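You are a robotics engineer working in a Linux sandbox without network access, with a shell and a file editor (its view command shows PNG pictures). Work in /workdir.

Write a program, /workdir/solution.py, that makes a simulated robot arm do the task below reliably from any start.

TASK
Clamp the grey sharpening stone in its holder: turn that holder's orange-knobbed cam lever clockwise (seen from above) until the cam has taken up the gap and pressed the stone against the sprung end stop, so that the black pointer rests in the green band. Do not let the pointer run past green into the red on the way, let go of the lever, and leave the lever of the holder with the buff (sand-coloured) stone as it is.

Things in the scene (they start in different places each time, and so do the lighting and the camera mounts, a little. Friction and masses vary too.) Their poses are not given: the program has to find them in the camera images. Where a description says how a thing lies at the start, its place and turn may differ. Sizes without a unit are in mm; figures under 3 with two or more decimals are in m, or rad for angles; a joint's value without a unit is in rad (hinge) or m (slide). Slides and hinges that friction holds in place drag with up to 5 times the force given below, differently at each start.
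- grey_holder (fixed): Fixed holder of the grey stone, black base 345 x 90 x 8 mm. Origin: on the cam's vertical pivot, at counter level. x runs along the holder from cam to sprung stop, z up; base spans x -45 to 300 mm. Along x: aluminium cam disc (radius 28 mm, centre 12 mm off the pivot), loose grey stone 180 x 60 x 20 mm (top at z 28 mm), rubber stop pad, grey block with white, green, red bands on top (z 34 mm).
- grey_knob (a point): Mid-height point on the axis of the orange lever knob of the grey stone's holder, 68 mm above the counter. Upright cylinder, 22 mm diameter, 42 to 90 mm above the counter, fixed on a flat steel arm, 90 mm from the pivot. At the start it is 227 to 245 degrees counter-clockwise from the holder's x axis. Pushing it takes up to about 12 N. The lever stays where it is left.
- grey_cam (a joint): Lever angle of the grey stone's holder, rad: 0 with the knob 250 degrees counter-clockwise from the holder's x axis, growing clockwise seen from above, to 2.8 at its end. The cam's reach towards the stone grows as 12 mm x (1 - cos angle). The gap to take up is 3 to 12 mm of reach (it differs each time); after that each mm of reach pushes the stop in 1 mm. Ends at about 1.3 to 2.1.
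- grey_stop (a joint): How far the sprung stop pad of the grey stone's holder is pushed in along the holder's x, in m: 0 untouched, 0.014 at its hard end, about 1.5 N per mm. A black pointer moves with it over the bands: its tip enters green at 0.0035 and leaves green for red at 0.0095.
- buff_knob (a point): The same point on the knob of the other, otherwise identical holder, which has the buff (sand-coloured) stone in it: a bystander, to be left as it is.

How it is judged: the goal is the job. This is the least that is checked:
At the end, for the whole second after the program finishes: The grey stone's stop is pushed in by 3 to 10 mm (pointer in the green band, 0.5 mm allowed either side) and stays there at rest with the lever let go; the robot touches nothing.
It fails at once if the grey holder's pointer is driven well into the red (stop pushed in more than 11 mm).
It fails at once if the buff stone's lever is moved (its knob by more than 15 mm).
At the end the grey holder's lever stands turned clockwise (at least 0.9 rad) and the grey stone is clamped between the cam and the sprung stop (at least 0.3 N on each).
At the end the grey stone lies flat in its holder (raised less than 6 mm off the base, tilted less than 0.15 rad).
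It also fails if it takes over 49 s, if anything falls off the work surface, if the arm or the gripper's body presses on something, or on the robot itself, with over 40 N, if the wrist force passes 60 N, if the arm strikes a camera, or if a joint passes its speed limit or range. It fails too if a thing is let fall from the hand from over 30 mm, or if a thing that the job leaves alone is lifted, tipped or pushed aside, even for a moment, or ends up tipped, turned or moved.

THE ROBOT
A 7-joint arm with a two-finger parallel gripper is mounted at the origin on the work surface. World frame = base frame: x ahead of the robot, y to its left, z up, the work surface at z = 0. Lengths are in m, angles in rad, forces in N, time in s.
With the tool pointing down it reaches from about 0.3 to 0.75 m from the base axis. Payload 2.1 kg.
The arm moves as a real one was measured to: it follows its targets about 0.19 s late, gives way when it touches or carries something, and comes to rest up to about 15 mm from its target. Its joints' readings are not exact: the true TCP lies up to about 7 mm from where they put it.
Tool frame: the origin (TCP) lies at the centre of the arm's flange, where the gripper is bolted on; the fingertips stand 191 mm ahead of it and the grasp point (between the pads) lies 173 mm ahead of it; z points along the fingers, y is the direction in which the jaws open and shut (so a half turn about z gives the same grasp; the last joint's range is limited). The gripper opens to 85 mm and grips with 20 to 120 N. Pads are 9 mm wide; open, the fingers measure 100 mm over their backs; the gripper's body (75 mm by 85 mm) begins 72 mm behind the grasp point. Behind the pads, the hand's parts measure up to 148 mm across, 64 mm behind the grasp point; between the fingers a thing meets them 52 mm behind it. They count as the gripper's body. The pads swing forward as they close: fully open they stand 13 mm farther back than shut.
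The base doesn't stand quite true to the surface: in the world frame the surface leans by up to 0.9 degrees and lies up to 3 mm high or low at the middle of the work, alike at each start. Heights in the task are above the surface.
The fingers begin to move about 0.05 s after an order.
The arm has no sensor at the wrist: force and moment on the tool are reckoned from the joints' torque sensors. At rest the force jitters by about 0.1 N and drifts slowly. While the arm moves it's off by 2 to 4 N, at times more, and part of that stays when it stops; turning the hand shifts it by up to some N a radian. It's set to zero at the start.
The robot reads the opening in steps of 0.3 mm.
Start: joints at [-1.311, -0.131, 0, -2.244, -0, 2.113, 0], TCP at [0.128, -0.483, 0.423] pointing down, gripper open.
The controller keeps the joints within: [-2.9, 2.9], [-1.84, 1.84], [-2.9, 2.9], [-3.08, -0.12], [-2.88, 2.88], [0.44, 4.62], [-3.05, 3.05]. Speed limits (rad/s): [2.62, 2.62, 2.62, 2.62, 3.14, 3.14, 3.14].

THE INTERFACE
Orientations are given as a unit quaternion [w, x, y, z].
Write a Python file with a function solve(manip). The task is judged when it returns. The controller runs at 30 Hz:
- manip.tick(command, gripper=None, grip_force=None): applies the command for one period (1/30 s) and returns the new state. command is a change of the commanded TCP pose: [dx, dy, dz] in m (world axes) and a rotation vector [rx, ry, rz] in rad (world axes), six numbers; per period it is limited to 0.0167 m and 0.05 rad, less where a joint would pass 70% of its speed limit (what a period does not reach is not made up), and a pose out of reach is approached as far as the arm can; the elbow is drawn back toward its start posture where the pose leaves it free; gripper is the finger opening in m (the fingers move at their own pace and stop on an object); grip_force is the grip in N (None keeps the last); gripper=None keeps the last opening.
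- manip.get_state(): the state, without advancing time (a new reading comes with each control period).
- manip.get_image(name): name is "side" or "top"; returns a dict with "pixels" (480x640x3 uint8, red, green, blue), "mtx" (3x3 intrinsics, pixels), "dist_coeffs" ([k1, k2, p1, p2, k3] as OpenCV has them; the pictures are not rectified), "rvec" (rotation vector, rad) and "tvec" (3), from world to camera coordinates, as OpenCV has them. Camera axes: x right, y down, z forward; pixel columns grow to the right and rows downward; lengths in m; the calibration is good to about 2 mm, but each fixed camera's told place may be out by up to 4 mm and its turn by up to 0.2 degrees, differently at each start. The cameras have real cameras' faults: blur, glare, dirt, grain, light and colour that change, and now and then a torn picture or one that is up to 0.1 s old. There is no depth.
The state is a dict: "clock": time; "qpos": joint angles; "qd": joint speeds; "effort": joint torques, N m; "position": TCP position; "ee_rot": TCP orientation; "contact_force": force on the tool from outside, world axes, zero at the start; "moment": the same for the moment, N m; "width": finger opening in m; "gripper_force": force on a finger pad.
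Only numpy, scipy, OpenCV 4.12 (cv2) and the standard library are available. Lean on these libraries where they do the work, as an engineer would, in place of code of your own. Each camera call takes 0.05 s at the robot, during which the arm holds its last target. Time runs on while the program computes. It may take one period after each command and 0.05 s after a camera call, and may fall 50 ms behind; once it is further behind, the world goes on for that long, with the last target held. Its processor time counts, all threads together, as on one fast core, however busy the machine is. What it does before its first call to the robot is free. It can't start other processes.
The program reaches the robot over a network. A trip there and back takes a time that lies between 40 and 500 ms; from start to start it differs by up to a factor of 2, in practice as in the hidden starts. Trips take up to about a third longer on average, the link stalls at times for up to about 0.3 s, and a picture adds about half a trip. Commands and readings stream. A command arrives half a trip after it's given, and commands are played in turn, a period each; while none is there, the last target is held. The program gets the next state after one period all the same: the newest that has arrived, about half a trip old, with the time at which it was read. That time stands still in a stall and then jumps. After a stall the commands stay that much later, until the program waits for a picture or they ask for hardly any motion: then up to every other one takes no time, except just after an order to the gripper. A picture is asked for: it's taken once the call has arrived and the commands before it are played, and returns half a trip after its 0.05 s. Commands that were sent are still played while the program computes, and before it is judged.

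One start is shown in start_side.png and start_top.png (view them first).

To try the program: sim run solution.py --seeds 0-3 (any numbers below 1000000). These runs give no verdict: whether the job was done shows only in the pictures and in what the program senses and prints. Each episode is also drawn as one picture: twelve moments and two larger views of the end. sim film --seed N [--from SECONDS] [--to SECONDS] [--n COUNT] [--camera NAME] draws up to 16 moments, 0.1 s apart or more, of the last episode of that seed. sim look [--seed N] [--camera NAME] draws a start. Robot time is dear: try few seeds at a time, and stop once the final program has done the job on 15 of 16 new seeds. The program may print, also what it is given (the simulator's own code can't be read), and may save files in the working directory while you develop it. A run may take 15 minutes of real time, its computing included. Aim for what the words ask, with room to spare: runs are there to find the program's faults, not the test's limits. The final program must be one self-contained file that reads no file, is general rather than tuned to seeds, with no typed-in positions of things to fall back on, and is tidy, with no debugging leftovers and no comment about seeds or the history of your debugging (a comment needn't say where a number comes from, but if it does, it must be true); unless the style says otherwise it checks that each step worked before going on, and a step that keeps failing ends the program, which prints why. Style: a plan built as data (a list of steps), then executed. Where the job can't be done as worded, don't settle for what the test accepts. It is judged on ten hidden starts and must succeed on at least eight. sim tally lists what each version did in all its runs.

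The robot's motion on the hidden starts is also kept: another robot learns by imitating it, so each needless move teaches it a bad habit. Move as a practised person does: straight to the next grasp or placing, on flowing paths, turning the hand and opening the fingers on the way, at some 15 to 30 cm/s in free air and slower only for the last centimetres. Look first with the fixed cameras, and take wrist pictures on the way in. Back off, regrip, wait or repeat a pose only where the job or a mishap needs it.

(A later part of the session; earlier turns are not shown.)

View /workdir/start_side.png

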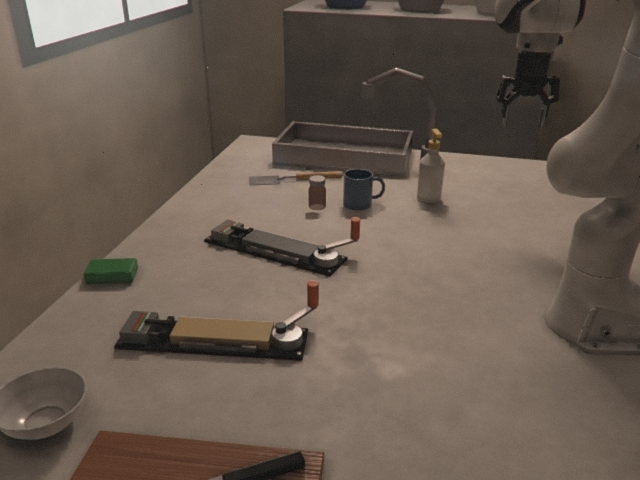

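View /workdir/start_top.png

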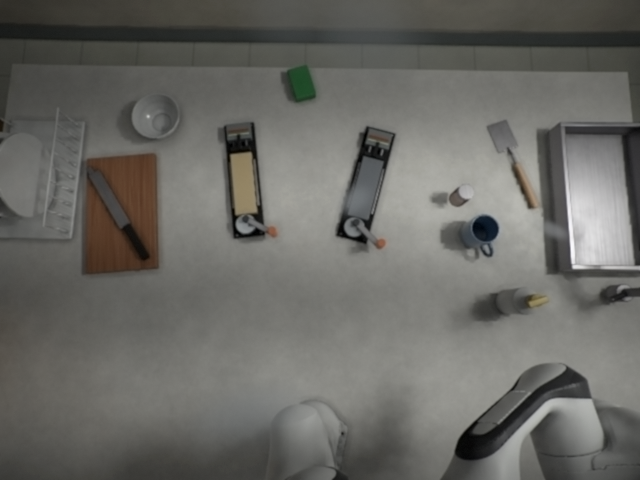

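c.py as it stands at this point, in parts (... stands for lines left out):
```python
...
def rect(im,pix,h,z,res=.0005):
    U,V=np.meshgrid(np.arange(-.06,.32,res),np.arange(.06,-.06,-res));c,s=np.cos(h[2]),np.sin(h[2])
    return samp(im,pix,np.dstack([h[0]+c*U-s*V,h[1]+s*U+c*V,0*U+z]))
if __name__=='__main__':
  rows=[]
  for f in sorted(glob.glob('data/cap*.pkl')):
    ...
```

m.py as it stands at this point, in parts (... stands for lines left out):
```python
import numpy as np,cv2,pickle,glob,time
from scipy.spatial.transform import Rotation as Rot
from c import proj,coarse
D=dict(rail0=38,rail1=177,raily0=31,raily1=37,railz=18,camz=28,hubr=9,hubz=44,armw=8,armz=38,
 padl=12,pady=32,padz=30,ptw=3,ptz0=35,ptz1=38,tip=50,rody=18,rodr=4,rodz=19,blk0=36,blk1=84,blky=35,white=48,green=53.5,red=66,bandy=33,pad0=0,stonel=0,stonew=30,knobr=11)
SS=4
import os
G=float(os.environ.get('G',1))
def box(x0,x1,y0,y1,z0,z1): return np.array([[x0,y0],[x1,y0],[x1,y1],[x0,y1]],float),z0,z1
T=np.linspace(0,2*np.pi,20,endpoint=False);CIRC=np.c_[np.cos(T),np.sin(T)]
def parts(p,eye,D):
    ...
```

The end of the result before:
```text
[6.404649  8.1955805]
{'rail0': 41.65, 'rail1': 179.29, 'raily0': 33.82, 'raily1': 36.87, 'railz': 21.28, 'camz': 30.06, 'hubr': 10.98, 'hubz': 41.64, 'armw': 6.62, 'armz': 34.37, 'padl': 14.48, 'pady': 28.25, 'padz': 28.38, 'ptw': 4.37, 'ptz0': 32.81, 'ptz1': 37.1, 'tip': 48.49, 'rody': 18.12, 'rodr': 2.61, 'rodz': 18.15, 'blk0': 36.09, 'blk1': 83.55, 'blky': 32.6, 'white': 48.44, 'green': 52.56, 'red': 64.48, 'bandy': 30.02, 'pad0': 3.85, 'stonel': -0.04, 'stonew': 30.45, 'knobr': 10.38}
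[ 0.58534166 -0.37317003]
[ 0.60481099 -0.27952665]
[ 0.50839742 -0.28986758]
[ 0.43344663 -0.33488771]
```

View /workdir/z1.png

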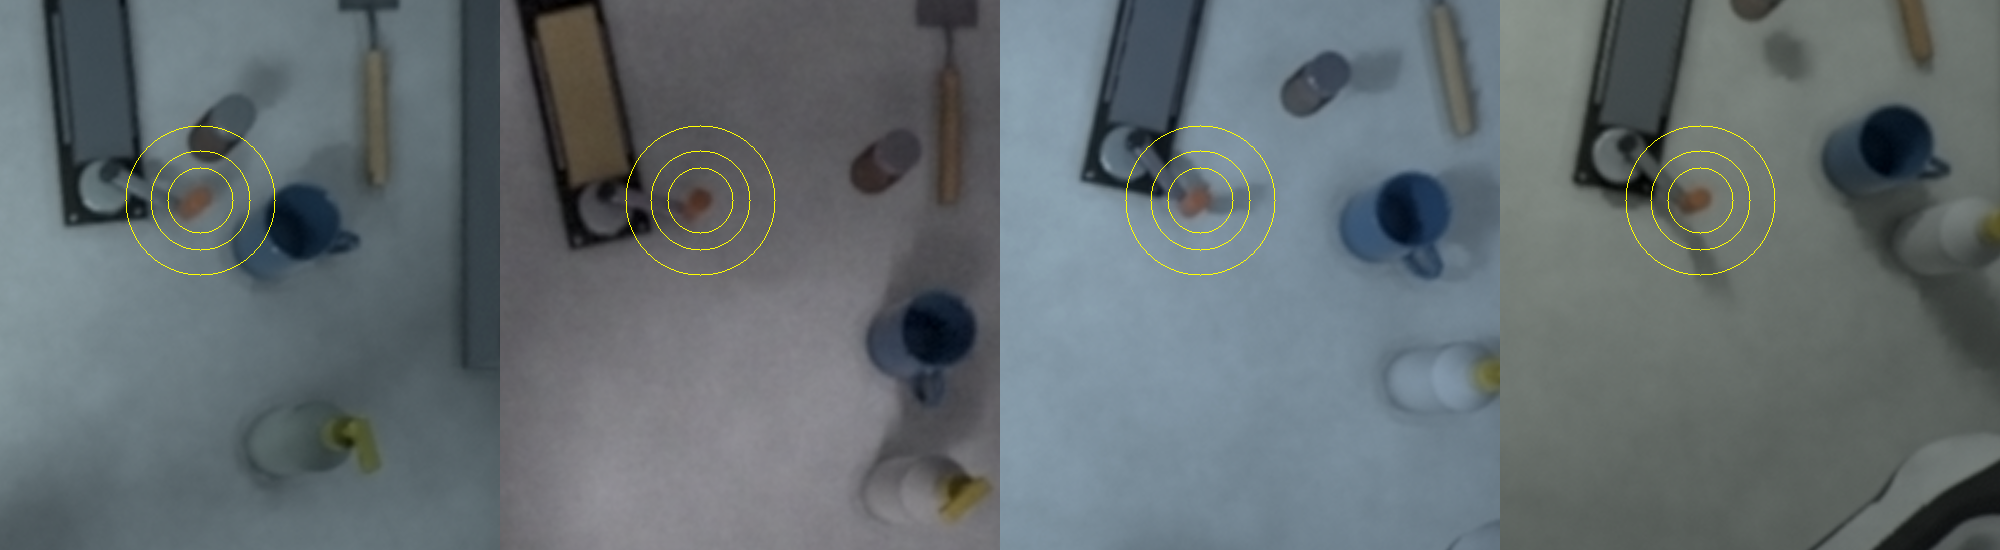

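```bash
cd /workdir; cat > exp_tail.py <<'E'

def solve(m):
    from scipy.spatial.transform import Rotation as Rot
    log=[];pics=[]
    s=m.get_state();d={n:[m.get_image(n)] for n in('top','side')}
    H=coarse(d['top'][0])[:2]
    def col(h):
        q=rect(d['top'][0],d['top'][0]['pixels'],h,.028)[90:150,200:450].reshape(-1,3).mean(0);return q[0]/q[2]
    h=min(H,key=col);p,V=fit(d,h,D);print(np.round(p,3))
    R,t=frame(p);t=t+[-p[13]*.001,0,0]
    def knob(th):
        a=np.radians(250)-th;return t+R@[.09*np.cos(a),.09*np.sin(a),.076]
    quat=lambda q:Rot.from_quat(q,scalar_first=True)
    C={'p':s['position'].copy(),'R':quat(s['ee_rot']),'b':np.zeros(3),'s':s,'ph':''}
    gp=lambda s:s['position']+quat(s['ee_rot']).apply([0,0,.173])
    def step(g,yaw,w=None):
        Rr=Rot.from_euler('xz',[np.pi,yaw]);P=g+C['b']+[0,0,.173]
        st=m.tick(np.r_[P-C['p'],(Rr*C['R'].inv()).as_rotvec()],w,40);C['p']=P;C['R']=Rr;C['s']=st
        log.append(dict(st,g=g.copy(),yaw=yaw,b=C['b'].copy(),ph=C['ph']))
    def pic(tag):pics.append((tag,len(log),{n:m.get_image(n) for n in('side','top')}))
    mj=lambda n:[(lambda u:u**3*(10-15*u+6*u*u))((i+1)/n) for i in range(n)]
    g0=gp(s);y0=quat(s['ee_rot']).as_euler('xyz')[2];k=knob(p[8]);e=V[1].eye-k;y1=np.arctan2(e[1],e[0])-np.pi/2
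    hov=k+[0,0,.045];c=np.r_[hov[:2],g0[2]];c1=g0+.5*(c-g0)
    C['ph']='app'
    for u in mj(int(30*(1+np.linalg.norm(hov-g0)/.3))):step((1-u)**3*g0+3*u*(1-u)**2*c1+3*u*u*(1-u)*c+u**3*hov,y0+u*(y1-y0),.048)
    C['ph']='wait'
    for i in range(20):step(hov,y1)
    pic('hover0')
    def settle(g,y,n):
        for i in range(n):C['b']+=.08*(g-gp(C['s']));step(g,y)
    C['ph']='int';settle(hov,y1,40);pic('hover')
    C['ph']='down'
    for u in mj(22):step(hov+u*(k-hov),y1)
    for i in range(10):step(k,y1)
    settle(k,y1,15);pic('down');C['ph']='close'
    for i in range(25):step(k,y1,0.)
    pic('closed');th=p[8]
    for stop in(-1,2,4,6):
        t1=np.arccos(1-max(p[6]+1+stop,3)/12);C['ph']='turn'
        for u in mj(int(15+30*(t1-th))):a=th+u*(t1-th);step(knob(a),y1-(a-p[8]))
        th=t1;C['ph']='rest'
        for i in range(15):step(knob(th),y1-(th-p[8]))
        pic('turn')
    C['ph']='open'
    for i in range(20):step(knob(th),y1-(th-p[8]),.048)
    C['ph']='up'
    for u in mj(25):step(knob(th)+[0,0,.08*u],y1-(th-p[8]))
    for i in range(10):step(knob(th)+[0,0,.08],y1-(th-p[8]))
    pic('end')
    pickle.dump(dict(d=d,p=p,log=log,pics=pics,t=t),open('/workdir/data/exp%d.pkl'%(p[0]*10),'wb'))
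E
python3 - <<'E'
import pickle
D=pickle.load(open('/workdir/fit.pkl','rb'))[2]
c=open('/workdir/c.py').read().split("if __name__")[0];m=open('/workdir/m.py').read().split("def job")[0].replace("from c import proj,coarse\n","").replace("import os\nG=float(os.environ.get('G',1))","G=1.2")
open('/workdir/exp.py','w').write(c+m+"D=%r\n"%D+open('/workdir/exp_tail.py').read())
E
sim run exp.py --seeds 1-3 --film; ls data pics
```

```text
seed 1: ran (19.02 s, 0.74 s of it while the program computed)
  peaks (forces smoothed over 0.04 s; joint_speed as a share of its limit): {'wrist_N': 7.98, 'joint_speed': 0.32}
  printed:
    [ 6.26459e+02 -2.92832e+02  2.12800e+00  9.60000e-02  9.00000e-03
      0.00000e+00  4.24900e+00  8.54000e-01  2.18000e-01  0.00000e+00
      1.38400e+00  0.00000e+00  0.00000e+00 -2.30000e-01  0.00000e+00]
seed 2: ran (19.87 s, 0.9 s of it while the program computed)
  peaks (forces smoothed over 0.04 s; joint_speed as a share of its limit): {'wrist_N': 9.33, 'joint_speed': 0.46}
  printed:
    [ 5.08351e+02  1.75580e+02 -4.32700e+00 -1.20000e-01  2.10000e-02
      0.00000e+00  8.45500e+00  2.60400e+00  2.91000e-01  0.00000e+00
      3.31800e+00  0.00000e+00  0.00000e+00 -4.56000e-01  0.00000e+00]
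seed 3: ran (18.56 s, 0.82 s of it while the program computed)
  peaks (forces smoothed over 0.04 s; joint_speed as a share of its limit): {'wrist_N': 14.61, 'joint_speed': 0.4}
  printed:
    [ 4.59119e+02 -1.60893e+02  7.18000e-01  1.62000e-01  8.00000e-03
      0.00000e+00  8.22700e+00  3.42300e+00  3.76000e-01  0.00000e+00
      2.06000e+00  0.00000e+00  0.00000e+00  1.40000e-01  0.00000e+00]
seed 1 drawn, picture: /workdir/pics/film_11_1.png
seed 2 drawn, picture: /workdir/pics/film_11_2.png
seed 3 drawn, picture: /workdir/pics/film_11_3.png
3 run
data:
cap219511296.pkl
cap219511361.pkl
cap219511520.pkl
cap219512117.pkl
cap219516827.pkl
cap219516837.pkl
cap219516884.pkl
cap219517928.pkl
exp4591.pkl
exp5083.pkl
exp6264.pkl

pics:
film_11_1.png
film_11_2.png
film_11_3.png
look_1.png
look_2.png
look_3.png
```

View /workdir/pics/film_11_1.png

```bash
cd /workdir; cat > a.py <<'E'
import pickle,glob,numpy as np,cv2
from scipy.spatial.transform import Rotation as Rot
from c import *
np.set_printoptions(suppress=True,linewidth=200,precision=1)
rows=[];r2=[]
for f in sorted(glob.glob('data/exp*.pkl')):
    e=pickle.load(open(f,'rb'));L=e['log'];print(f)
    for i,s in enumerate(L):
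        if i%10==0 and f!='data/exp5083.pkl' or i==len(L)-1 or L[i+1]['ph']!=s['ph']:
            R=Rot.from_quat(s['ee_rot'],scalar_first=True);g=s['position']+R.apply([0,0,.173]);Rr=Rot.from_euler('xz',[np.pi,s['yaw']])
            print(i,s['ph'],'%.2f'%s['clock'],'err',(g-s['g'])*1e3,'b',s['b']*1e3,'rot',np.degrees((R*Rr.inv()).as_rotvec()),'F',s['contact_force'],'w %.1f %.0f'%(s['width']*1e3,s['gripper_force']),'r %.1f'%(np.linalg.norm((g-e['t'])[:2])*1e3))
    r=[];q=[]
    for tag,i,P in e['pics']:
        im=P['side'];s=L[i-1];R=Rot.from_quat(s['ee_rot'],scalar_first=True);g=s['position']+R.apply([0,0,.173])
        if tag in('hover','down','closed') or i==e['pics'][-2][1]:
            u,v=proj(im,g).astype(int);c=cv2.resize(im['pixels'][v-85:v+35,u-55:u+55],None,fx=4,fy=4,interpolation=cv2.INTER_CUBIC)
            for z in(0,.03,.072,.12):cv2.circle(c,tuple(((proj(im,g-R.apply([0,0,z]))-[u-55,v-85]+.5)*4).astype(int)),2,(0,255,0),-1)
            r.append(c)
        if tag in('hover','turn','end'):
            p=e['p'];w=np.array([p[0]/1e3+.25*np.cos(p[3]),p[1]/1e3+.25*np.sin(p[3]),.03]);o=[]
            for n in('side','top'):
                u,v=proj(P[n],w).astype(int);o.append(cv2.resize(P[n]['pixels'][v-16:v+16,u-20:u+20],None,fx=8,fy=8,interpolation=cv2.INTER_CUBIC))
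            q.append(np.vstack(o))
    rows.append(np.hstack(r));r2.append(np.hstack(q))
cv2.imwrite('z1.png',np.vstack(rows)[...,::-1]);cv2.imwrite('z2.png',(np.vstack(r2)[...,::-1]/255)**.7*300)
E
python3 a.py
```

View /workdir/z1.png

View /workdir/z2.png

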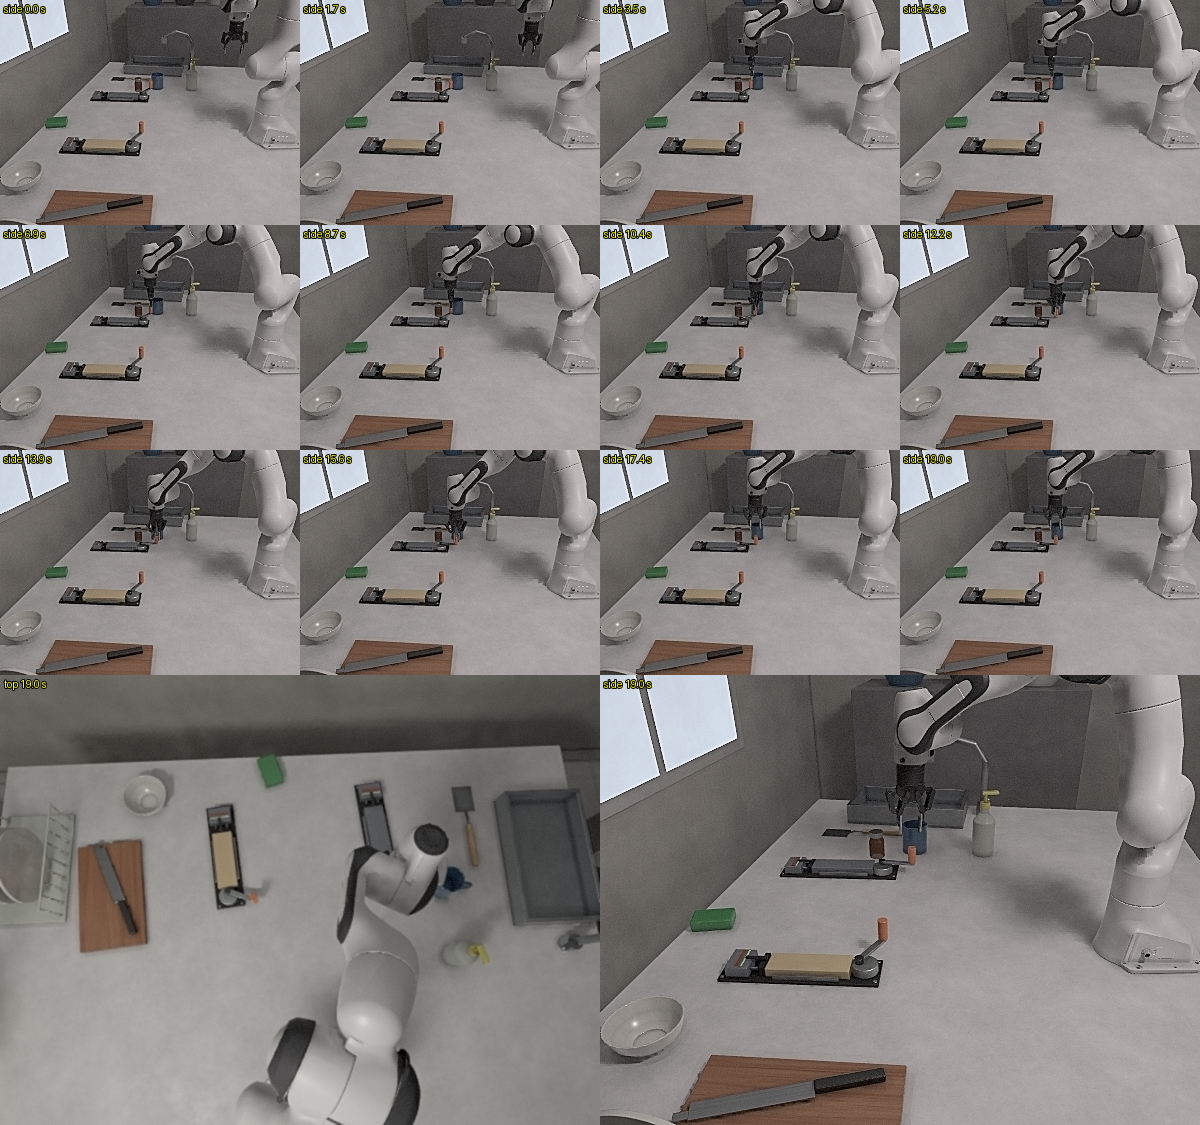

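```text
data/exp4591.pkl
0 app 1.07 err [-0. -0. -0.] b [0. 0. 0.] rot [-0.1 -0.  -0. ] F [-0.1  0.   0. ] w 85.3 0 r 461.6
10 app 1.40 err [-12.2 -11.3   0. ] b [0. 0. 0.] rot [-0.1 -0.  -2.4] F [-0.  -0.4 -0. ] w 48.4 0 r 460.5
20 app 1.73 err [-43.1 -48.2  -1.9] b [0. 0. 0.] rot [ 0.1  0.3 -9.2] F [-1.4 -2.8 -0.1] w 48.1 0 r 432.2
30 app 2.07 err [-56.5 -65.    4.1] b [0. 0. 0.] rot [  0.2   0.9 -14. ] F [-0.7 -1.7 -1.3] w 48.1 0 r 332.6
40 app 2.40 err [-43.9 -45.1  25. ] b [0. 0. 0.] rot [ -0.2   1.1 -15.2] F [ 0.3 -1.6 -1.9] w 48.1 0 r 204.5
50 app 2.73 err [-18.1 -13.5  41.2] b [0. 0. 0.] rot [ -0.6   0.3 -12. ] F [-0.7  0.4 -1.1] w 48.1 0 r 118.0
60 app 3.06 err [-1.   2.1 25.1] b [0. 0. 0.] rot [ 0.5  0.  -6.5] F [-1.6  0.1 -2. ] w 48.1 0 r 88.4
68 app 3.33 err [1.2 3.3 4.5] b [0. 0. 0.] rot [ 0.9  0.3 -2.2] F [-2.1 -1.1 -1.7] w 48.1 0 r 86.1
70 wait 3.40 err [1.3 3.  2.1] b [0. 0. 0.] rot [ 0.9  0.3 -1.7] F [-2.4 -1.3 -1.9] w 48.1 0 r 86.3
80 wait 3.73 err [1.5 3.  0.8] b [0. 0. 0.] rot [ 0.9  0.4 -1. ] F [-2.2 -0.7 -1.5] w 48.1 0 r 86.2
88 wait 3.99 err [1.5 3.1 0.8] b [0. 0. 0.] rot [ 0.9  0.4 -1. ] F [-2.2 -0.4 -1.6] w 48.1 0 r 86.1
90 int 4.30 err [1.5 3.1 0.8] b [-0.2 -0.5 -0.1] rot [ 0.9  0.4 -1. ] F [-2.4 -0.4 -1.3] w 48.1 0 r 86.1
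100 int 4.63 err [0.9 1.8 0.8] b [-1.4 -2.8 -0.7] rot [ 0.9  0.3 -1. ] F [-2.3  0.2 -0.8] w 48.1 0 r 87.6
110 int 4.97 err [-0.2 -0.3  0.8] b [-1.6 -3.3 -1.4] rot [ 0.8  0.3 -1. ] F [-2.8  0.5 -1.2] w 48.1 0 r 89.9
120 int 5.30 err [-0.  -0.3  0.9] b [-1.5 -3.  -2. ] rot [ 0.8  0.3 -1. ] F [-2.4  0.8 -1.6] w 48.1 0 r 89.8
128 int 5.57 err [ 0.2 -0.1  0.7] b [-1.6 -2.9 -2.6] rot [ 0.8  0.3 -0.9] F [-1.9  0.6 -1.5] w 48.1 0 r 89.5
130 down 5.86 err [ 0.3 -0.   0.5] b [-1.6 -2.9 -2.6] rot [ 0.8  0.3 -0.9] F [-1.1  0.2 -1.4] w 48.1 0 r 89.4
140 down 6.20 err [ 0.8 -0.6 23.2] b [-1.6 -2.9 -2.6] rot [ 0.7  0.1 -0.9] F [-1.  -0.3 -0.3] w 48.1 0 r 89.6
150 down 6.53 err [-0.5 -0.2 10.6] b [-1.6 -2.9 -2.6] rot [ 0.7  0.  -0.6] F [-2.1  0.5 -0.1] w 48.1 0 r 90.0
160 down 6.87 err [-1.5  0.5 -3.3] b [-1.6 -2.9 -2.6] rot [ 0.9  0.4 -0.6] F [-2.1 -0.5 -0.8] w 48.1 0 r 90.0
170 down 7.20 err [-1.4  0.5 -3.3] b [-0.4 -3.3  0.1] rot [ 0.9  0.4 -0.5] F [-2.1 -0.7 -0.6] w 48.1 0 r 89.9
175 down 7.32 err [-1.3  0.5 -3.2] b [ 0.1 -3.5  1.4] rot [ 0.9  0.4 -0.5] F [-2.5 -0.6 -1. ] w 48.1 0 r 89.8
180 close 7.82 err [ 0.5 -0.4 -2. ] b [ 0.1 -3.5  1.4] rot [ 0.7  0.2 -0.5] F [-1.6 -0.8 -1.3] w 38.4 0 r 89.7
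190 close 8.15 err [ 0.6  1.5 -1.6] b [ 0.1 -3.5  1.4] rot [ 0.6  0.3 -0.1] F [-3.   2.2 -0.1] w 20.0 41 r 88.0
200 close 8.48 err [ 0.6  1.5 -1.6] b [ 0.1 -3.5  1.4] rot [ 0.6  0.4 -0.1] F [-3.1  2.   0.4] w 20.0 42 r 88.0
210 turn 9.04 err [ 6.8 -2.8 -1.6] b [ 0.1 -3.5  1.4] rot [0.6 0.4 4.7] F [-3.1  2.9  0.5] w 20.0 41 r 88.0
220 turn 9.38 err [ 25.8 -23.4  -1.7] b [ 0.1 -3.5  1.4] rot [ 0.2 -0.1 15.6] F [ 2.1 -3.4 -4. ] w 19.5 38 r 87.9
230 turn 9.71 err [ 26.9 -41.2  -1.7] b [ 0.1 -3.5  1.4] rot [-0.5 -0.9 14.5] F [  3.1 -10.3  -3.1] w 17.5 33 r 86.6
240 turn 10.03 err [ 14.  -30.7  -1.7] b [ 0.1 -3.5  1.4] rot [-0.4 -0.6  4.5] F [ 2.4 -9.5 -6.3] w 17.2 32 r 85.8
241 turn 10.07 err [ 13.1 -29.   -1.7] b [ 0.1 -3.5  1.4] rot [-0.4 -0.6  3.4] F [  2.3 -10.   -6.7] w 17.2 32 r 85.8
250 rest 10.38 err [ 11.2 -25.1  -1.8] b [ 0.1 -3.5  1.4] rot [-0.4 -0.6  0.6] F [  2.1 -11.2  -6.1] w 17.2 32 r 85.8
256 rest 10.57 err [ 11.1 -24.9  -1.8] b [ 0.1 -3.5  1.4] rot [-0.4 -0.6  0.4] F [  1.5 -10.7  -5.9] w 17.2 32 r 85.8
260 turn 10.94 err [ 11.2 -25.8  -1.8] b [ 0.1 -3.5  1.4] rot [-0.4 -0.5  1. ] F [  1.6 -10.9  -5.8] w 17.2 32 r 85.8
270 turn 11.28 err [ 10.4 -38.6  -1.7] b [ 0.1 -3.5  1.4] rot [-0.4 -0.5  8.6] F [  0.9 -10.7  -6. ] w 17.2 32 r 85.6
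278 turn 11.54 err [  7.2 -36.4  -1.7] b [ 0.1 -3.5  1.4] rot [-0.3 -0.3  5.7] F [ -1.4 -12.3  -2.9] w 17.0 31 r 85.4
280 rest 11.61 err [  6.3 -33.5  -1.7] b [ 0.1 -3.5  1.4] rot [-0.3 -0.2  3.8] F [ -1.4 -11.2  -3.5] w 17.0 31 r 85.4
290 rest 11.94 err [  4.8 -27.5  -1.8] b [ 0.1 -3.5  1.4] rot [-0.3 -0.1  0.3] F [ -0.7 -11.3  -4.4] w 17.0 31 r 85.5
293 rest 12.03 err [  4.8 -27.3  -1.8] b [ 0.1 -3.5  1.4] rot [-0.3 -0.1  0.1] F [ -1.  -11.5  -4.4] w 17.0 31 r 85.5
300 turn 12.59 err [  4.2 -30.4  -1.8] b [ 0.1 -3.5  1.4] rot [-0.3 -0.1  2.2] F [ -0.9 -11.6  -4.4] w 17.0 31 r 85.4
310 turn 12.93 err [  1.  -35.1  -1.7] b [ 0.1 -3.5  1.4] rot [-0.2 -0.   4.4] F [ -3.4 -13.1  -2.2] w 16.7 31 r 85.3
313 turn 12.99 err [  0.6 -33.3  -1.7] b [ 0.1 -3.5  1.4] rot [-0.2 -0.   3.2] F [ -4.7 -11.4  -2. ] w 16.7 31 r 85.3
320 rest 13.26 err [  0.1 -28.1  -1.8] b [ 0.1 -3.5  1.4] rot [-0.2  0.   0.3] F [ -4.2 -12.5  -2.1] w 16.7 30 r 85.5
328 rest 13.53 err [  0.1 -27.6  -1.8] b [ 0.1 -3.5  1.4] rot [-0.2  0.  -0.1] F [ -4.1 -11.7  -2. ] w 16.7 31 r 85.5
330 turn 13.85 err [  0.1 -27.4  -1.8] b [ 0.1 -3.5  1.4] rot [-0.2  0.1 -0.1] F [ -4.2 -11.8  -1.8] w 16.7 30 r 85.5
340 turn 14.18 err [ -3.4 -35.5  -1.7] b [ 0.1 -3.5  1.4] rot [-0.2  0.1  5.1] F [ -5.8 -10.9  -0.2] w 16.7 31 r 85.5
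348 turn 14.45 err [ -5.1 -32.3  -1.7] b [ 0.1 -3.5  1.4] rot [-0.2  0.1  2.4] F [ -7.9 -12.3   0.9] w 16.1 29 r 85.5
350 rest 14.52 err [ -5.  -30.6  -1.7] b [ 0.1 -3.5  1.4] rot [-0.2  0.1  1.3] F [ -8.5 -10.8   0.9] w 16.1 29 r 85.6
360 rest 14.85 err [ -4.8 -28.   -1.7] b [ 0.1 -3.5  1.4] rot [-0.2  0.2 -0.2] F [ -9.1 -11.6   0.9] w 16.1 29 r 85.7
363 rest 14.94 err [ -4.8 -27.8  -1.7] b [ 0.1 -3.5  1.4] rot [-0.2  0.2 -0.2] F [ -9.2 -11.5   0.8] w 16.1 29 r 85.7
370 open 15.42 err [ -1.4 -17.7  -2. ] b [ 0.1 -3.5  1.4] rot [-0.2  0.2  0.4] F [ 0.1 -1.7 -1.9] w 35.9 0 r 84.4
380 open 15.75 err [ 2.8 -5.5 -2. ] b [ 0.1 -3.5  1.4] rot [-0.2  0.2  1. ] F [ 0.7 -0.4 -0.6] w 48.1 0 r 84.6
383 open 15.85 err [ 2.8 -5.5 -2. ] b [ 0.1 -3.5  1.4] rot [-0.2  0.2  1. ] F [ 0.7 -0.5 -0.5] w 48.1 0 r 84.6
390 up 16.08 err [  2.8  -5.6 -13. ] b [ 0.1 -3.5  1.4] rot [-0.2  0.2  1. ] F [ 0.6 -0.7 -1.1] w 48.1 0 r 84.5
400 up 16.42 err [  3.3  -7.3 -49.8] b [ 0.1 -3.5  1.4] rot [-0.3  0.4  0.9] F [-1.  -1.1 -1.5] w 48.1 0 r 83.4
410 up 16.75 err [  6.6  -9.5 -10. ] b [ 0.1 -3.5  1.4] rot [-0.8 -0.   0.8] F [-1.4 -1.4 -1.2] w 48.1 0 r 79.5
418 up 17.02 err [ 6.3 -9.1 -0.5] b [ 0.1 -3.5  1.4] rot [-1.  -0.4  0.9] F [-0.7  0.4 -1.2] w 48.1 0 r 80.0
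data/exp5083.pkl
97 app 4.38 err [-4.8 -0.4  1.6] b [0. 0. 0.] rot [ 0.2  0.7 -1.7] F [1.9 1.  0.9] w 48.1 0 r 92.7
117 wait 5.05 err [-4.1  0.3  0.8] b [0. 0. 0.] rot [ 0.3  0.6 -1. ] F [1.5 1.7 1.1] w 48.1 0 r 91.7
157 int 6.64 err [ 0.7  0.4 -0.4] b [ 4.6 -0.1 -1.1] rot [ 0.4  0.7 -0.7] F [-0.1  1.   0.5] w 48.1 0 r 88.4
204 down 8.47 err [ 2.9  0.4 -2.1] b [ 1.  -0.6  1.4] rot [0.4 0.9 0.2] F [0.1 0.7 0.1] w 48.1 0 r 86.8
229 close 9.56 err [ 3.1  3.8 -1.3] b [ 1.  -0.6  1.4] rot [0.2 0.6 0.6] F [-1.7  2.6  1.8] w 20.3 42 r 84.2
273 turn 11.35 err [ -0.6 -10.7  -2.2] b [ 1.  -0.6  1.4] rot [0.  0.4 5. ] F [ 1.5 -2.8 -4.6] w 20.3 41 r 87.9
288 rest 11.85 err [-0.6 -6.3 -2.2] b [ 1.  -0.6  1.4] rot [0.  0.3 2. ] F [ 1.6 -2.5 -3.9] w 20.3 41 r 88.1
310 turn 12.83 err [ -4.9 -11.4  -2.2] b [ 1.  -0.6  1.4] rot [0.2 0.  5.6] F [-2.8 -3.9 -0.3] w 20.3 41 r 89.1
325 rest 13.33 err [-3.5 -6.2 -2.2] b [ 1.  -0.6  1.4] rot [ 0.2 -0.1  2. ] F [-2.  -3.1 -0.8] w 20.3 41 r 89.4
345 turn 14.26 err [-7.3 -9.8 -2.1] b [ 1.  -0.6  1.4] rot [ 0.2 -0.2  4.9] F [-2.5 -3.2 -1.3] w 20.3 41 r 89.9
360 rest 14.76 err [-5.6 -6.  -2.1] b [ 1.  -0.6  1.4] rot [ 0.1 -0.1  2.2] F [-2.8 -2.3 -0.3] w 20.3 41 r 90.2
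380 turn 15.68 err [-10.2  -9.2  -2. ] b [ 1.  -0.6  1.4] rot [ 0.  -0.1  5.3] F [-3.4 -2.8 -0.6] w 20.3 41 r 90.7
395 rest 16.18 err [-7.6 -5.5 -2. ] b [ 1.  -0.6  1.4] rot [-0.  -0.1  2.3] F [-5.5 -1.5  1.2] w 20.3 42 r 90.9
415 open 17.10 err [ 1.9 -3.   1.2] b [ 1.  -0.6  1.4] rot [ 0.3 -0.7  0.9] F [-0.6 -1.4 -0.7] w 48.1 0 r 85.3
450 up 18.27 err [ 8.6 -0.1 -0.1] b [ 1.  -0.6  1.4] rot [ 0.2 -1.   0.8] F [0.6 0.5 0.7] w 48.1 0 r 82.7
data/exp6264.pkl
0 app 1.03 err [-0. -0.  0.] b [0. 0. 0.] rot [-0.1 -0.  -0. ] F [-0.3  0.3  0.1] w 85.3 0 r 533.0
10 app 1.37 err [-14.6  -3.5   0. ] b [0. 0. 0.] rot [-0.1 -0.  -1.8] F [-0.6  0.2  1.1] w 48.9 0 r 532.2
20 app 1.70 err [-59.6 -13.    0.2] b [0. 0. 0.] rot [-0.2  0.2 -7.7] F [-0.3  0.1 -0.1] w 48.1 0 r 506.4
30 app 2.03 err [-103.3  -20.1    4.9] b [0. 0. 0.] rot [ -0.7   0.3 -14. ] F [ 0.6  1.9 -0.2] w 48.1 0 r 424.8
40 app 2.37 err [-103.8  -15.    19.5] b [0. 0. 0.] rot [ -0.7  -0.8 -17.3] F [ 1.1  2.2 -0.1] w 48.1 0 r 290.8
50 app 2.70 err [-65.9  -4.   36.9] b [0. 0. 0.] rot [ -0.6  -1.6 -16.4] F [1.7 4.3 0.4] w 48.1 0 r 167.1
60 app 3.02 err [-24.4   4.6  37.3] b [0. 0. 0.] rot [  0.   -1.  -12.2] F [3.3 4.9 1.4] w 48.1 0 r 102.3
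70 app 3.37 err [-6.4  8.9 17. ] b [0. 0. 0.] rot [ 1.1  0.2 -5.6] F [1.  6.5 0.2] w 48.1 0 r 85.1
77 app 3.60 err [-4.3  7.1  3.3] b [0. 0. 0.] rot [ 1.   0.3 -2.2] F [ 2.4  5.5 -0.8] w 48.1 0 r 85.5
80 wait 3.70 err [-4.4  6.1  0.8] b [0. 0. 0.] rot [ 0.9  0.4 -1.4] F [ 1.2  5.5 -1.6] w 48.1 0 r 86.4
90 wait 4.03 err [-4.4  3.2  0.5] b [0. 0. 0.] rot [ 0.   0.8 -0.6] F [ 0.3  6.7 -0.4] w 48.1 0 r 88.9
97 wait 4.26 err [-4.4  2.4  0. ] b [0. 0. 0.] rot [-0.2  0.9 -0.4] F [ 0.8  6.3 -0.9] w 48.1 0 r 89.6
100 int 4.67 err [-4.   2.2 -0.4] b [ 1.  -0.5  0.1] rot [-0.2  0.9 -0.4] F [ 0.1  6.1 -1.1] w 48.1 0 r 89.6
110 int 5.00 err [-3.   1.1  0.8] b [ 4.  -2.   0.1] rot [-0.3  0.8 -0.4] F [ 0.3  4.8 -0.4] w 48.1 0 r 90.0
120 int 5.33 err [-0.4  0.2  2. ] b [ 5.4 -2.5 -1.2] rot [-0.4  0.6 -0.4] F [1.  6.7 0.8] w 48.1 0 r 89.7
130 int 5.67 err [ 0.5 -0.1  0.1] b [ 5.3 -2.5 -2.2] rot [-0.4  0.7 -0.4] F [0.3 5.9 0.9] w 48.1 0 r 89.5
137 int 5.91 err [ 0.3 -0.1 -0.6] b [ 5.  -2.5 -2. ] rot [-0.3  0.7 -0.4] F [0.3 5.5 1. ] w 48.1 0 r 89.6
140 down 6.29 err [ 0.4 -0.1  0.2] b [ 5.  -2.5 -2. ] rot [-0.3  0.7 -0.4] F [-0.4  5.6  0.9] w 48.1 0 r 89.6
150 down 6.62 err [ 0.3 -0.3 25.8] b [ 5.  -2.5 -2. ] rot [-0.3  0.8 -0.4] F [1.5 5.4 1.7] w 48.1 0 r 89.7
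160 down 6.96 err [ 2.7 -1.3  8.5] b [ 5.  -2.5 -2. ] rot [-0.2  0.8 -0.4] F [2.3 5.6 0.7] w 48.1 0 r 89.6
170 down 7.29 err [ 2.5 -1.2 -3.2] b [ 4.8 -2.4 -1.7] rot [-0.1  0.9 -0.4] F [0.2 4.8 0.1] w 48.1 0 r 89.6
180 down 7.62 err [ 2.7 -1.2 -3.3] b [ 2.7 -1.5  0.8] rot [-0.1  0.9 -0.4] F [-0.1  5.   0.2] w 48.1 0 r 89.5
184 down 7.76 err [ 2.6 -1.3 -3.3] b [ 1.9 -1.1  1.9] rot [-0.1  0.8 -0.4] F [0.4 4.9 0.6] w 48.1 0 r 89.7
190 close 8.23 err [ 3.  -1.8 -1.6] b [ 1.9 -1.1  1.9] rot [-0.1  0.7 -0.4] F [0.2 0.7 3.4] w 35.9 5 r 90.0
200 close 8.57 err [ 4.3 -8.9  0. ] b [ 1.9 -1.1  1.9] rot [-0.8 -0.  -0.5] F [0.4 3.  0.6] w 20.3 42 r 96.0
209 close 8.87 err [ 4.3 -8.9 -0. ] b [ 1.9 -1.1  1.9] rot [-0.9  0.  -0.5] F [0.2 3.2 1.6] w 20.3 42 r 96.0
210 turn 9.18 err [ 4.3 -8.9 -0. ] b [ 1.9 -1.1  1.9] rot [-0.9  0.  -0.5] F [0.4 3.  1.7] w 20.3 43 r 96.0
220 turn 9.51 err [ 14.1 -14.7  -0.1] b [ 1.9 -1.1  1.9] rot [-0.8  0.   6.6] F [1.4 3.  1.4] w 20.3 42 r 96.0
230 turn 9.83 err [ 28.2 -30.5  -0.5] b [ 1.9 -1.1  1.9] rot [-0.7  0.3 17.9] F [3.1 0.9 0.7] w 20.3 42 r 94.5
240 turn 10.18 err [ 17.  -25.2  -0.8] b [ 1.9 -1.1  1.9] rot [-0.8  0.4 10.2] F [ 4.4 -0.8 -0.2] w 20.3 41 r 90.3
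243 turn 10.27 err [ 13.7 -20.6  -0.8] b [ 1.9 -1.1  1.9] rot [-0.9  0.3  6.9] F [ 3.1 -1.9 -0.6] w 20.3 41 r 89.4
250 rest 10.51 err [ 10.2 -14.9  -0.9] b [ 1.9 -1.1  1.9] rot [-0.9  0.2  2.9] F [ 5.4 -0.  -0.3] w 20.3 40 r 88.5
258 rest 10.78 err [  9.8 -14.2  -0.9] b [ 1.9 -1.1  1.9] rot [-0.9  0.2  2.3] F [ 5.4 -0.3 -1. ] w 20.3 40 r 88.4
260 turn 11.13 err [  9.8 -14.3  -0.9] b [ 1.9 -1.1  1.9] rot [-0.9  0.2  2.4] F [ 5.7 -0.1 -1.2] w 20.3 40 r 88.4
270 turn 11.47 err [ 14.  -25.7  -1. ] b [ 1.9 -1.1  1.9] rot [-0.8  0.3  9.9] F [ 5.1 -0.8  0.2] w 20.3 41 r 88.1
280 turn 11.80 err [ 10.4 -22.   -1.1] b [ 1.9 -1.1  1.9] rot [-0.7  0.5  7.4] F [ 1.1 -2.6 -0.9] w 20.3 41 r 85.6
281 turn 11.83 err [ 10.  -20.4  -1.1] b [ 1.9 -1.1  1.9] rot [-0.7  0.5  6.4] F [ 2.  -3.8  0.4] w 20.3 41 r 85.4
290 rest 12.12 err [  8.4 -14.5  -1.2] b [ 1.9 -1.1  1.9] rot [-0.8  0.3  2.7] F [ 3.7 -2.6 -0.7] w 20.3 41 r 84.7
296 rest 12.33 err [  8.4 -14.3  -1.2] b [ 1.9 -1.1  1.9] rot [-0.8  0.3  2.5] F [ 3.7 -2.2 -0.4] w 20.3 41 r 84.7
300 turn 12.73 err [  8.5 -15.   -1.2] b [ 1.9 -1.1  1.9] rot [-0.8  0.3  2.9] F [ 3.2 -1.9  0.3] w 20.3 41 r 84.6
310 turn 13.07 err [  8.9 -24.4  -1.2] b [ 1.9 -1.1  1.9] rot [-0.7  0.4  8.6] F [ 3.  -1.7 -0. ] w 20.3 41 r 84.2
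316 turn 13.27 err [  7.9 -20.7  -1.2] b [ 1.9 -1.1  1.9] rot [-0.7  0.4  5.7] F [ 2.5 -2.3 -0. ] w 20.3 39 r 83.5
320 rest 13.40 err [  7.6 -16.9  -1.3] b [ 1.9 -1.1  1.9] rot [-0.7  0.3  3.4] F [ 2.4 -4.2 -0.1] w 20.3 39 r 83.1
330 rest 13.74 err [  7.5 -15.4  -1.3] b [ 1.9 -1.1  1.9] rot [-0.7  0.3  2.3] F [ 3.  -2.1 -0.6] w 20.3 39 r 82.9
331 rest 13.78 err [  7.5 -15.4  -1.3] b [ 1.9 -1.1  1.9] rot [-0.7  0.3  2.3] F [ 3.2 -2.1 -0.9] w 20.3 39 r 82.9
340 turn 14.37 err [  7.1 -20.9  -1.3] b [ 1.9 -1.1  1.9] rot [-0.6  0.3  5.8] F [ 1.7 -2.  -0.9] w 20.3 39 r 82.8
350 turn 14.69 err [  5.7 -23.2  -1.3] b [ 1.9 -1.1  1.9] rot [-0.6  0.3  5.8] F [ 1.3 -3.9 -0.2] w 20.0 39 r 82.2
351 turn 14.72 err [  5.8 -22.   -1.3] b [ 1.9 -1.1  1.9] rot [-0.6  0.3  5.1] F [ 1.4 -4.6  0.1] w 20.0 39 r 82.1
360 rest 15.03 err [  6.  -17.4  -1.4] b [ 1.9 -1.1  1.9] rot [-0.6  0.3  2.2] F [ 0.9 -4.2 -0.7] w 20.0 39 r 81.7
366 rest 15.22 err [  6.  -17.3  -1.4] b [ 1.9 -1.1  1.9] rot [-0.6  0.3  2. ] F [ 0.5 -4.6 -0.6] w 20.0 39 r 81.7
370 open 15.65 err [  6.  -17.2  -1.4] b [ 1.9 -1.1  1.9] rot [-0.6  0.3  1.9] F [ 0.5 -4.9 -0.8] w 20.0 39 r 81.7
380 open 15.97 err [ 7.3 -5.3 -3.1] b [ 1.9 -1.1  1.9] rot [-0.   0.4  1. ] F [-0.2  1.2 -0.1] w 48.1 0 r 81.2
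386 open 16.18 err [ 7.4 -4.3 -2.4] b [ 1.9 -1.1  1.9] rot [-0.   0.3  0.9] F [-0.4  0.3  0.5] w 48.1 0 r 81.3
390 up 16.32 err [ 7.4 -4.3 -4.8] b [ 1.9 -1.1  1.9] rot [-0.   0.3  0.8] F [-0.3  0.5  0.6] w 48.1 0 r 81.3
400 up 16.64 err [  8.5  -4.5 -48.4] b [ 1.9 -1.1  1.9] rot [-0.1  0.1  0.8] F [-0.2  1.9 -0.2] w 48.1 0 r 80.2
410 up 16.98 err [  9.8  -3.4 -35.3] b [ 1.9 -1.1  1.9] rot [-0.2 -0.6  0.7] F [-0.1  0.3  0.6] w 48.1 0 r 79.1
420 up 17.32 err [ 9.  -1.9  1.7] b [ 1.9 -1.1  1.9] rot [-0.2 -1.2  0.7] F [1.1 1.  0.3] w 48.1 0 r 80.1
421 up 17.34 err [ 9.  -1.9  1.8] b [ 1.9 -1.1  1.9] rot [-0.2 -1.2  0.6] F [ 1.1  0.9 -0.2] w 48.1 0 r 80.1
[ WARN:0@0.464] global loadsave.cpp:1063 imwrite_ Unsupported depth image for selected encoder is fallbacked to CV_8U.
```

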